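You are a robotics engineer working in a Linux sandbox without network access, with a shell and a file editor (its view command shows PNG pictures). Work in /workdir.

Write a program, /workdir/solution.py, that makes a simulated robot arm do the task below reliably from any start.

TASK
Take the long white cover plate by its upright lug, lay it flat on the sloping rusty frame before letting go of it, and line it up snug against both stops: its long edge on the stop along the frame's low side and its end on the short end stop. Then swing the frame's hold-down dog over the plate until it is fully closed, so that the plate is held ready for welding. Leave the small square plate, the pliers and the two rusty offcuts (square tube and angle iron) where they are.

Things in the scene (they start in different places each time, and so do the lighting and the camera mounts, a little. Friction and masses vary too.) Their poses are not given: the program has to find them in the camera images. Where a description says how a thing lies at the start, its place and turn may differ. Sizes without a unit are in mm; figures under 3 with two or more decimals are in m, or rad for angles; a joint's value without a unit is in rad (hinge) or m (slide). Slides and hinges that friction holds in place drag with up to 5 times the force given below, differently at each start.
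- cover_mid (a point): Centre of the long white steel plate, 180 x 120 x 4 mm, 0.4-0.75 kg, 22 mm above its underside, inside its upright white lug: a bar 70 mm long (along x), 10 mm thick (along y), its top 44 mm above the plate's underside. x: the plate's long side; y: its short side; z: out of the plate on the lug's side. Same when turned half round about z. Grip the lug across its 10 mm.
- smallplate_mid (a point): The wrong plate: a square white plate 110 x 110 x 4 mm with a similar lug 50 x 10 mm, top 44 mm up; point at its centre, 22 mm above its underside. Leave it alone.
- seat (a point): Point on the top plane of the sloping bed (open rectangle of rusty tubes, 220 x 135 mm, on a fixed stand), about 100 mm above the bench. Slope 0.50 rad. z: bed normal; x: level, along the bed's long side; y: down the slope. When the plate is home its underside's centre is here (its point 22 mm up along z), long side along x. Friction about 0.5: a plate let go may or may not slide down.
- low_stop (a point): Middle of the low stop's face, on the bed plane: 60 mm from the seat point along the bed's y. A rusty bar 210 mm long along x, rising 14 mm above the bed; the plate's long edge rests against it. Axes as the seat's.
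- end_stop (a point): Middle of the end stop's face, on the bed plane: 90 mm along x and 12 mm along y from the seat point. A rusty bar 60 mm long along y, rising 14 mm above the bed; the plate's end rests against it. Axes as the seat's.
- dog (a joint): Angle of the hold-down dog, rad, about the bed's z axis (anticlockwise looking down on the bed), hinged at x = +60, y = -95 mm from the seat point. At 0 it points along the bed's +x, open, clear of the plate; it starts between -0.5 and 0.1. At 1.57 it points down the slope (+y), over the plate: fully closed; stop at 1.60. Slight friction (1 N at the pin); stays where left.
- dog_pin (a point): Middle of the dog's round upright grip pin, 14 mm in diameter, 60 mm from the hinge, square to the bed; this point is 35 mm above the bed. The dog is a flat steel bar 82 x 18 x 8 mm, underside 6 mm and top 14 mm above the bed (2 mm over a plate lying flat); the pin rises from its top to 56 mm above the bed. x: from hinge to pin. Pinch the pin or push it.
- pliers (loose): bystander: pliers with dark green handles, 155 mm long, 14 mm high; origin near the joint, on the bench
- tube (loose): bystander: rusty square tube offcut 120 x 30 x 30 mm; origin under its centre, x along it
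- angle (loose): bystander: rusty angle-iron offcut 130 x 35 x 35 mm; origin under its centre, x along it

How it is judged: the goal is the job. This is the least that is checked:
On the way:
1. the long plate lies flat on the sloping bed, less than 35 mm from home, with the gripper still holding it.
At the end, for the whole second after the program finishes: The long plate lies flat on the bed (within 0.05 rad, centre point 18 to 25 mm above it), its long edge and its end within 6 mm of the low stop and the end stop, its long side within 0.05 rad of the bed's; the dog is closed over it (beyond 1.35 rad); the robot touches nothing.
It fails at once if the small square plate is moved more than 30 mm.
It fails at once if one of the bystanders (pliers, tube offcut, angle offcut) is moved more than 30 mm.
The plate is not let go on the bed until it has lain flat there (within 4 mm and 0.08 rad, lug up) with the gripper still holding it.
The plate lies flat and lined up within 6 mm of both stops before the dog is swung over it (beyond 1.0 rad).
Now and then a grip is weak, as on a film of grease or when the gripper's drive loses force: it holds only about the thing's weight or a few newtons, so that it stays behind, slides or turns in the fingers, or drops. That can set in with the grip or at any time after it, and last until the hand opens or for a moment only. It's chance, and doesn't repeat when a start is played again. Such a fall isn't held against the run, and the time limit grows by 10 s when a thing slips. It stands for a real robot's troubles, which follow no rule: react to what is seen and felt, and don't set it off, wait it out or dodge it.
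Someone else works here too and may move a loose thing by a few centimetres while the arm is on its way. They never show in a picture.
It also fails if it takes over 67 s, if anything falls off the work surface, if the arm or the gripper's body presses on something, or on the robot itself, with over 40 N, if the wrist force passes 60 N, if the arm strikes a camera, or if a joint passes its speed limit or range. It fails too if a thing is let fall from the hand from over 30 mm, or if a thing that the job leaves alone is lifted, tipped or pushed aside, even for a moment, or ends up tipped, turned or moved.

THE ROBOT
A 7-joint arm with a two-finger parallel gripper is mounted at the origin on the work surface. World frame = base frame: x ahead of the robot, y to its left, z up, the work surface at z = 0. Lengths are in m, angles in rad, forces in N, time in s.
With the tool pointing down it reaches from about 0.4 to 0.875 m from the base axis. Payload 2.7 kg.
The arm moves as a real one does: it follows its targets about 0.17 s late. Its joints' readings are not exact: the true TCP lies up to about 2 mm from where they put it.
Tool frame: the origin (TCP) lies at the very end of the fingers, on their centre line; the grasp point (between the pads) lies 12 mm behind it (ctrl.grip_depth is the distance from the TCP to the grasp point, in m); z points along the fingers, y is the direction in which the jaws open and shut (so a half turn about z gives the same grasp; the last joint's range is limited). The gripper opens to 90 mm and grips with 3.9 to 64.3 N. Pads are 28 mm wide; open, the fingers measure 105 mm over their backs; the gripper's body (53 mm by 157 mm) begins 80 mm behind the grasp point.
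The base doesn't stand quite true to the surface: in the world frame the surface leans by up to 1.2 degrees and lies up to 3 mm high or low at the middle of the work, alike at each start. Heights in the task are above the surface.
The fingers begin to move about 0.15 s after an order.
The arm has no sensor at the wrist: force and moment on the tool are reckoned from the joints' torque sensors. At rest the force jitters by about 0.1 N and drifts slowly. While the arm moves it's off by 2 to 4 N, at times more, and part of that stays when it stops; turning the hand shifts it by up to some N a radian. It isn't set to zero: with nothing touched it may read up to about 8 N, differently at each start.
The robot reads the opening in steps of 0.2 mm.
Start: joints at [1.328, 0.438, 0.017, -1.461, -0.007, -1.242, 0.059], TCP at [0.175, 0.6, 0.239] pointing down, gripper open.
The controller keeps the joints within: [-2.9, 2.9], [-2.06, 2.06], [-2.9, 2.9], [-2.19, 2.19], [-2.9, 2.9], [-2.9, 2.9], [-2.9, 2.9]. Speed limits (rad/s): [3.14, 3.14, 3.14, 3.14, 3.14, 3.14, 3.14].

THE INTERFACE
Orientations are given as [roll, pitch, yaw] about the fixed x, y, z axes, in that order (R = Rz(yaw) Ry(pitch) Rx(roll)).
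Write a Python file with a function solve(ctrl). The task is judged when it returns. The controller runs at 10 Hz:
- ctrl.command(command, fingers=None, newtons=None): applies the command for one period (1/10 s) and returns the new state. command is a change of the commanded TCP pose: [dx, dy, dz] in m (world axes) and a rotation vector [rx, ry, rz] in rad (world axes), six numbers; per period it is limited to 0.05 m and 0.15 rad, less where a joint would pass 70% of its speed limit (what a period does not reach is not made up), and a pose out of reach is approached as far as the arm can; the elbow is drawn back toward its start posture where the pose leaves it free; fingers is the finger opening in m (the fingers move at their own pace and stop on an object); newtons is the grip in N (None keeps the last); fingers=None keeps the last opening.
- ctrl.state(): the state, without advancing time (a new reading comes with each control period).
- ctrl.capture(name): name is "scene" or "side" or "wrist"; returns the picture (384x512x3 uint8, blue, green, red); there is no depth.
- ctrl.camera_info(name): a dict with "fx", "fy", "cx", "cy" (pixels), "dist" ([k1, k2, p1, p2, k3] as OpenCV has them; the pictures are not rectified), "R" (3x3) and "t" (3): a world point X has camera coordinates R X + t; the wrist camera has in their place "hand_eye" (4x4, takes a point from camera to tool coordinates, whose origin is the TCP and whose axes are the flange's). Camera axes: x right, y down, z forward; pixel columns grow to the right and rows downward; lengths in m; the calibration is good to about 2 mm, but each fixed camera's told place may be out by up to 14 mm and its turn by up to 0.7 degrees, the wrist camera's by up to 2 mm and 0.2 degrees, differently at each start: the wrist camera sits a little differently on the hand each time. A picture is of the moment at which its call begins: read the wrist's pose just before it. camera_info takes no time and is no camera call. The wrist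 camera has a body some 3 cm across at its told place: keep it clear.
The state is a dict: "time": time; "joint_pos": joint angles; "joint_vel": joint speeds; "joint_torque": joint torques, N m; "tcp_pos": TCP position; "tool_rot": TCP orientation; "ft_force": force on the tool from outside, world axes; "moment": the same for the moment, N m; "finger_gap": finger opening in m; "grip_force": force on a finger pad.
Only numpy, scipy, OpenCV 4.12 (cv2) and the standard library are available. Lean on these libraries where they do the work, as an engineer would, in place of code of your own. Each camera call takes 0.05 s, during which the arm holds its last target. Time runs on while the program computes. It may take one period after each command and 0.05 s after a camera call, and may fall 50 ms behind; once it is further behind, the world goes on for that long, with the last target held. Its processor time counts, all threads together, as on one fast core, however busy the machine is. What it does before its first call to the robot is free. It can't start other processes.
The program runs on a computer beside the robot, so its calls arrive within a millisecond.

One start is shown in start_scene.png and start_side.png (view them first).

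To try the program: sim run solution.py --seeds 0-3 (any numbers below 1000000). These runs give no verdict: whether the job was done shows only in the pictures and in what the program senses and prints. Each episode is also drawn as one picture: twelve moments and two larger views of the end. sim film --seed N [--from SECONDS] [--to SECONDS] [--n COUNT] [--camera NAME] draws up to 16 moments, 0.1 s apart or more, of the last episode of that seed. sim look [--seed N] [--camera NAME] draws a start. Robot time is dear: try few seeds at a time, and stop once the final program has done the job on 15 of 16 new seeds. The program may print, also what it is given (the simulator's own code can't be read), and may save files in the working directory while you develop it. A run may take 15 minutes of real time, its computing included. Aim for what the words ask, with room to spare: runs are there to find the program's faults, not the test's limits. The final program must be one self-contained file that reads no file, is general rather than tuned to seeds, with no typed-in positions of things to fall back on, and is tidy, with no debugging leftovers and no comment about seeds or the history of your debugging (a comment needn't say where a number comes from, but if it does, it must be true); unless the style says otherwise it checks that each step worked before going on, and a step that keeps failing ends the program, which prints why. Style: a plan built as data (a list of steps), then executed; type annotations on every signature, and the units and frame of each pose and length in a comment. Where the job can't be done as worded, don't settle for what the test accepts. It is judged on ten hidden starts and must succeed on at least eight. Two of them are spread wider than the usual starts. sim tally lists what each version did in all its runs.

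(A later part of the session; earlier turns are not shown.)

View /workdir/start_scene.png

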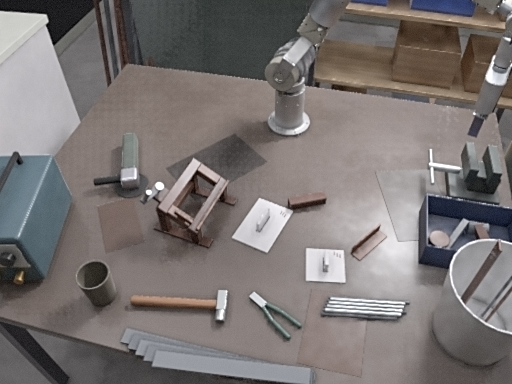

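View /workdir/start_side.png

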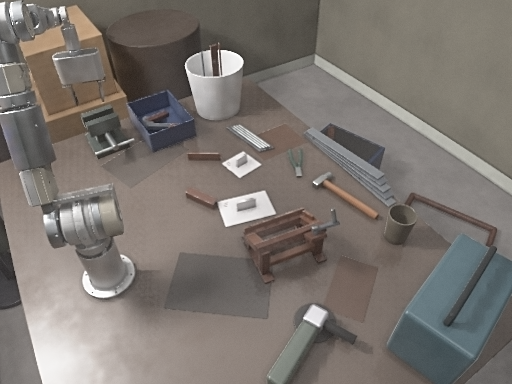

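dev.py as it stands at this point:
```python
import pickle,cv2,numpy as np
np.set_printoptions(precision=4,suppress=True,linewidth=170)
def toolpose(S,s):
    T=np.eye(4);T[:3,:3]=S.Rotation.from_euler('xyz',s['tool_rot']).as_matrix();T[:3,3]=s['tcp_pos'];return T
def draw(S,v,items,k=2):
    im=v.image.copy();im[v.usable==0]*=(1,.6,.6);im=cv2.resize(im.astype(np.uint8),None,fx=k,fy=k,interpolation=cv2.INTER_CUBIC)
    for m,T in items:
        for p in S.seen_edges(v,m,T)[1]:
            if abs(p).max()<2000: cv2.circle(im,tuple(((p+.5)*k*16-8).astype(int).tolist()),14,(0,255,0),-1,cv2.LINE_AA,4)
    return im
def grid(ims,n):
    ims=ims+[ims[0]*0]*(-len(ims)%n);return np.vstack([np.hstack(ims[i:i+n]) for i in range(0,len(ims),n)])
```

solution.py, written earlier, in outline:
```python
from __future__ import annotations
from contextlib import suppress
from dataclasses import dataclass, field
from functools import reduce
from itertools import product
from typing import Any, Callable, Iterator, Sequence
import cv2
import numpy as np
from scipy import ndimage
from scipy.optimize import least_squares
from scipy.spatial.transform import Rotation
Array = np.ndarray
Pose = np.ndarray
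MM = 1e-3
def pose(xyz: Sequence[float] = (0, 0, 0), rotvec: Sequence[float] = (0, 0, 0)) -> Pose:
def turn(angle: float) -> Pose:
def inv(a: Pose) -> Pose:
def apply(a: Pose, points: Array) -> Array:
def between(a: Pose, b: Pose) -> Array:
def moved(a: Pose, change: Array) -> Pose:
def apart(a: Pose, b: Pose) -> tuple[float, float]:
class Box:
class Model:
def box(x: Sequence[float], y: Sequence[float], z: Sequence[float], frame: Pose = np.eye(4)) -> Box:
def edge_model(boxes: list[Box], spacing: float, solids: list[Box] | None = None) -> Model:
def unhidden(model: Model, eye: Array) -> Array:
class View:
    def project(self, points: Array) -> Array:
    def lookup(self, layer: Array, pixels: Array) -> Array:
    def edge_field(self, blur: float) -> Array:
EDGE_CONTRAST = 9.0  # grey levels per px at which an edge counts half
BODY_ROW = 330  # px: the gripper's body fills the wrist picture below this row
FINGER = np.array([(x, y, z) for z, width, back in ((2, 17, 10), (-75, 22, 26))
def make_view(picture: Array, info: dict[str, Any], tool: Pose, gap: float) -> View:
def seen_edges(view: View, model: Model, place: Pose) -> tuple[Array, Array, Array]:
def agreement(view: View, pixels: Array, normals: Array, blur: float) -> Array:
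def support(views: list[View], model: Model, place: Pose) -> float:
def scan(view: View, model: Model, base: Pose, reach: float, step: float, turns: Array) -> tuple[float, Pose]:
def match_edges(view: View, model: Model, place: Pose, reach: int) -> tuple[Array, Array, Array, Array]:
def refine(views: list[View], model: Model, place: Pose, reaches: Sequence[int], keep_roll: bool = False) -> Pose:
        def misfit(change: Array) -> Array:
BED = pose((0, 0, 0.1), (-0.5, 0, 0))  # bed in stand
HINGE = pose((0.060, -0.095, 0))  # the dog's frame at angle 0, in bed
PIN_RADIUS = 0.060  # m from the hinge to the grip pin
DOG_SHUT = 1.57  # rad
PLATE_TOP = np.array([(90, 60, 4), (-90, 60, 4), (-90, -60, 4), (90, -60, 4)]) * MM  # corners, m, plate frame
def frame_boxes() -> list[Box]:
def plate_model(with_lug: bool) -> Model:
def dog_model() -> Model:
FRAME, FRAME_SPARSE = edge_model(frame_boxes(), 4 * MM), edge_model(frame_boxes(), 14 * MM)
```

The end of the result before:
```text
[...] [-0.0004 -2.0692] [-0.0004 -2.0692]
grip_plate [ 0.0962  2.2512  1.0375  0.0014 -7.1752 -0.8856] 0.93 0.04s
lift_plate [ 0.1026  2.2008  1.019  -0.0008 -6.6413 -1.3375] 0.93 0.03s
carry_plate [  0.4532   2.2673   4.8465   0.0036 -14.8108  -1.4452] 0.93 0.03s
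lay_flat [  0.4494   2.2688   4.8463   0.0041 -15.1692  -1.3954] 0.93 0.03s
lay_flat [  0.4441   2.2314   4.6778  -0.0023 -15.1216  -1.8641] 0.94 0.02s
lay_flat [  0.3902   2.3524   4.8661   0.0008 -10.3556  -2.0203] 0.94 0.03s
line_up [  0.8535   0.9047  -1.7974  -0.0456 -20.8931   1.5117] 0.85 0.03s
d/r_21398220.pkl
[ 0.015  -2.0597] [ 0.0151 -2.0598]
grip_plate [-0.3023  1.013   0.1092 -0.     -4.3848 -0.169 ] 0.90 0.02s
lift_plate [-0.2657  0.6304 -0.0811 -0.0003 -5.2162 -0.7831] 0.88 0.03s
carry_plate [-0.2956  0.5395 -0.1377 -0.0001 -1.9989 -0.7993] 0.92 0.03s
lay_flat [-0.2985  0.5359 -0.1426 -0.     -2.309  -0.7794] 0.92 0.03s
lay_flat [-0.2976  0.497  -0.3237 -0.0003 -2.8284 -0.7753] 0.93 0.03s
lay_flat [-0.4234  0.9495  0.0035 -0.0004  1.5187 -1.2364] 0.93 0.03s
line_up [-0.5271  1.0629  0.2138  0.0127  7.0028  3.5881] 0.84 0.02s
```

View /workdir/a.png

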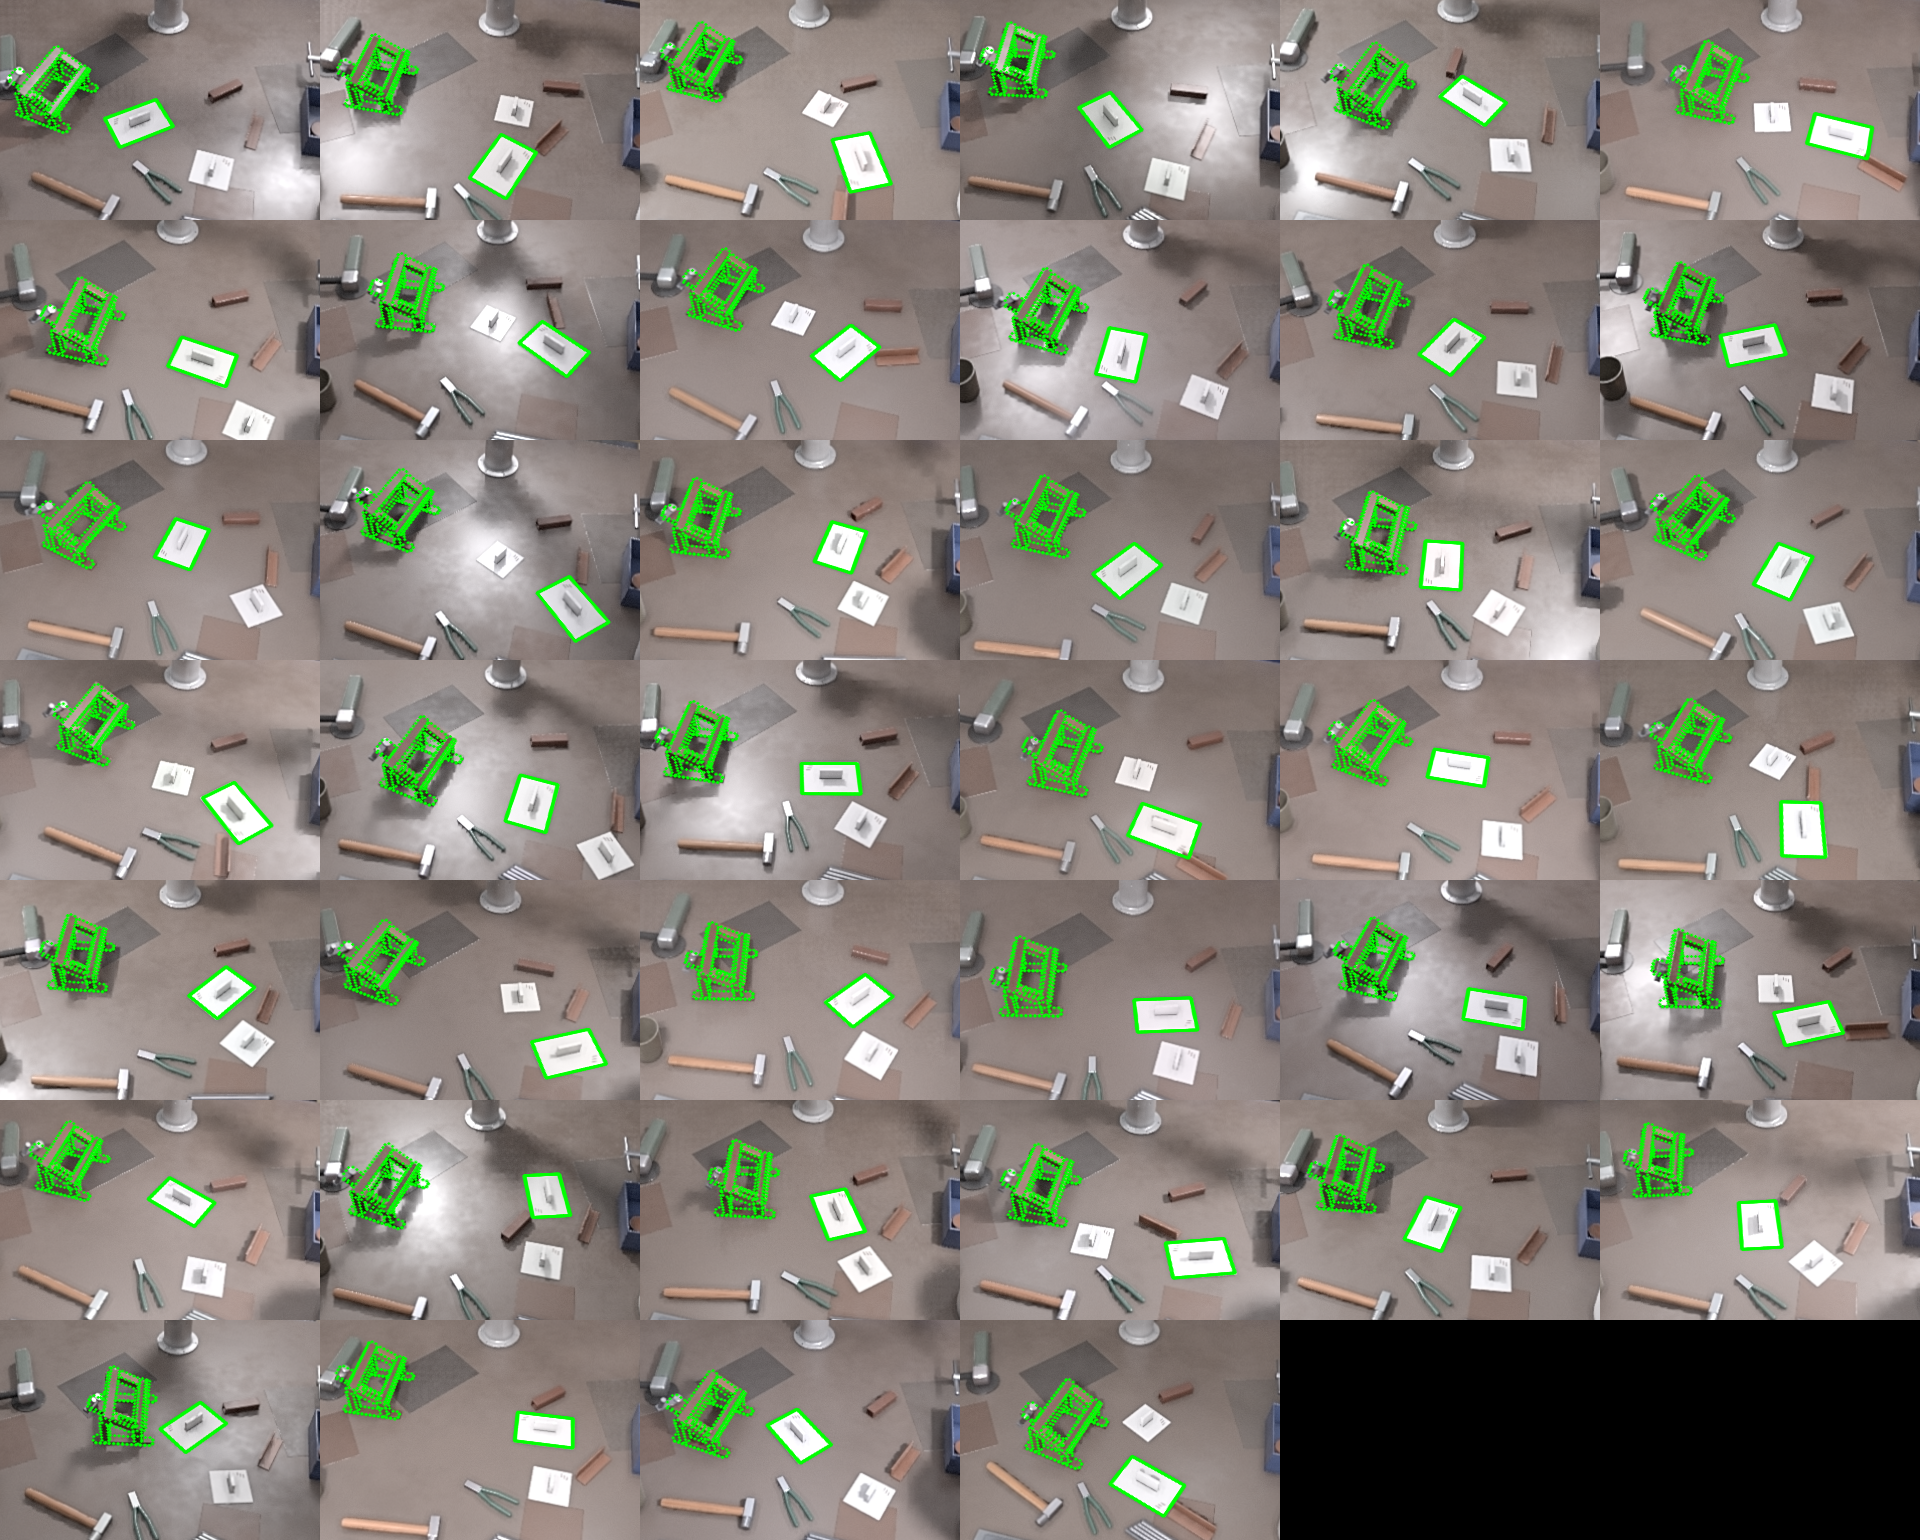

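```bash
cd /workdir; cat > t3.py <<'E'
import solution as S,time
from solution import *
from dev import *
ims=[]
for f in ('d/r_21398068.pkl','d/r_21398220.pkl'):
    L=pickle.load(open(f,'rb'))
    for n,st,im,cur in L['caps']:
        if cur in('line_up',):
            T=toolpose(S,st);v=make_view(im,L['info'][n],T,st['finger_gap']);p=fit_plate(v,T@inv(grasp(0)),True)
            ims+=[draw(S,v,[(PLATE_OUTLINE,p)],3)[:1000,200:1200]];print(v.image[150,75:110].mean(1).round(), v.image[40:75,230].mean(1).round())
cv2.imwrite('a.png',grid(ims,2))
E
python3 t3.py
```

View /workdir/a.png

```text
[103. 103. 100. 102. 100. 100. 101. 100. 101. 101.  99.  94. 109. 104.  81.  61.  63.  59.  57.  59.  54.  49.  56.  84.  96. 101. 108. 132. 148. 151. 152. 153. 151.
 154. 156.] [ 62.  64.  63.  63.  62.  65.  64.  64.  63.  63.  63.  62.  61.  62.  67.  68.  56.  39.  24.  39.  83.  93.  84.  79.  78.  81.  85.  89.  89.  90.  92.  94.  93.
  94. 105.]
[ 78.  78.  78.  85.  88.  82.  65.  63.  68.  61.  61.  57.  55.  50.  50.  77.  99. 106. 109. 114. 119. 126. 130. 131. 132. 135. 135. 138. 140. 141. 142. 142. 145.
 146. 147.] [ 69.  68.  66.  66.  65.  65.  66.  70.  70.  68.  71.  71.  68.  69.  70.  73.  78.  82.  87.  85.  84.  87.  86.  86.  87.  90.  92.  94.  97.  99.  99. 101. 107.
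 113. 119.]
```

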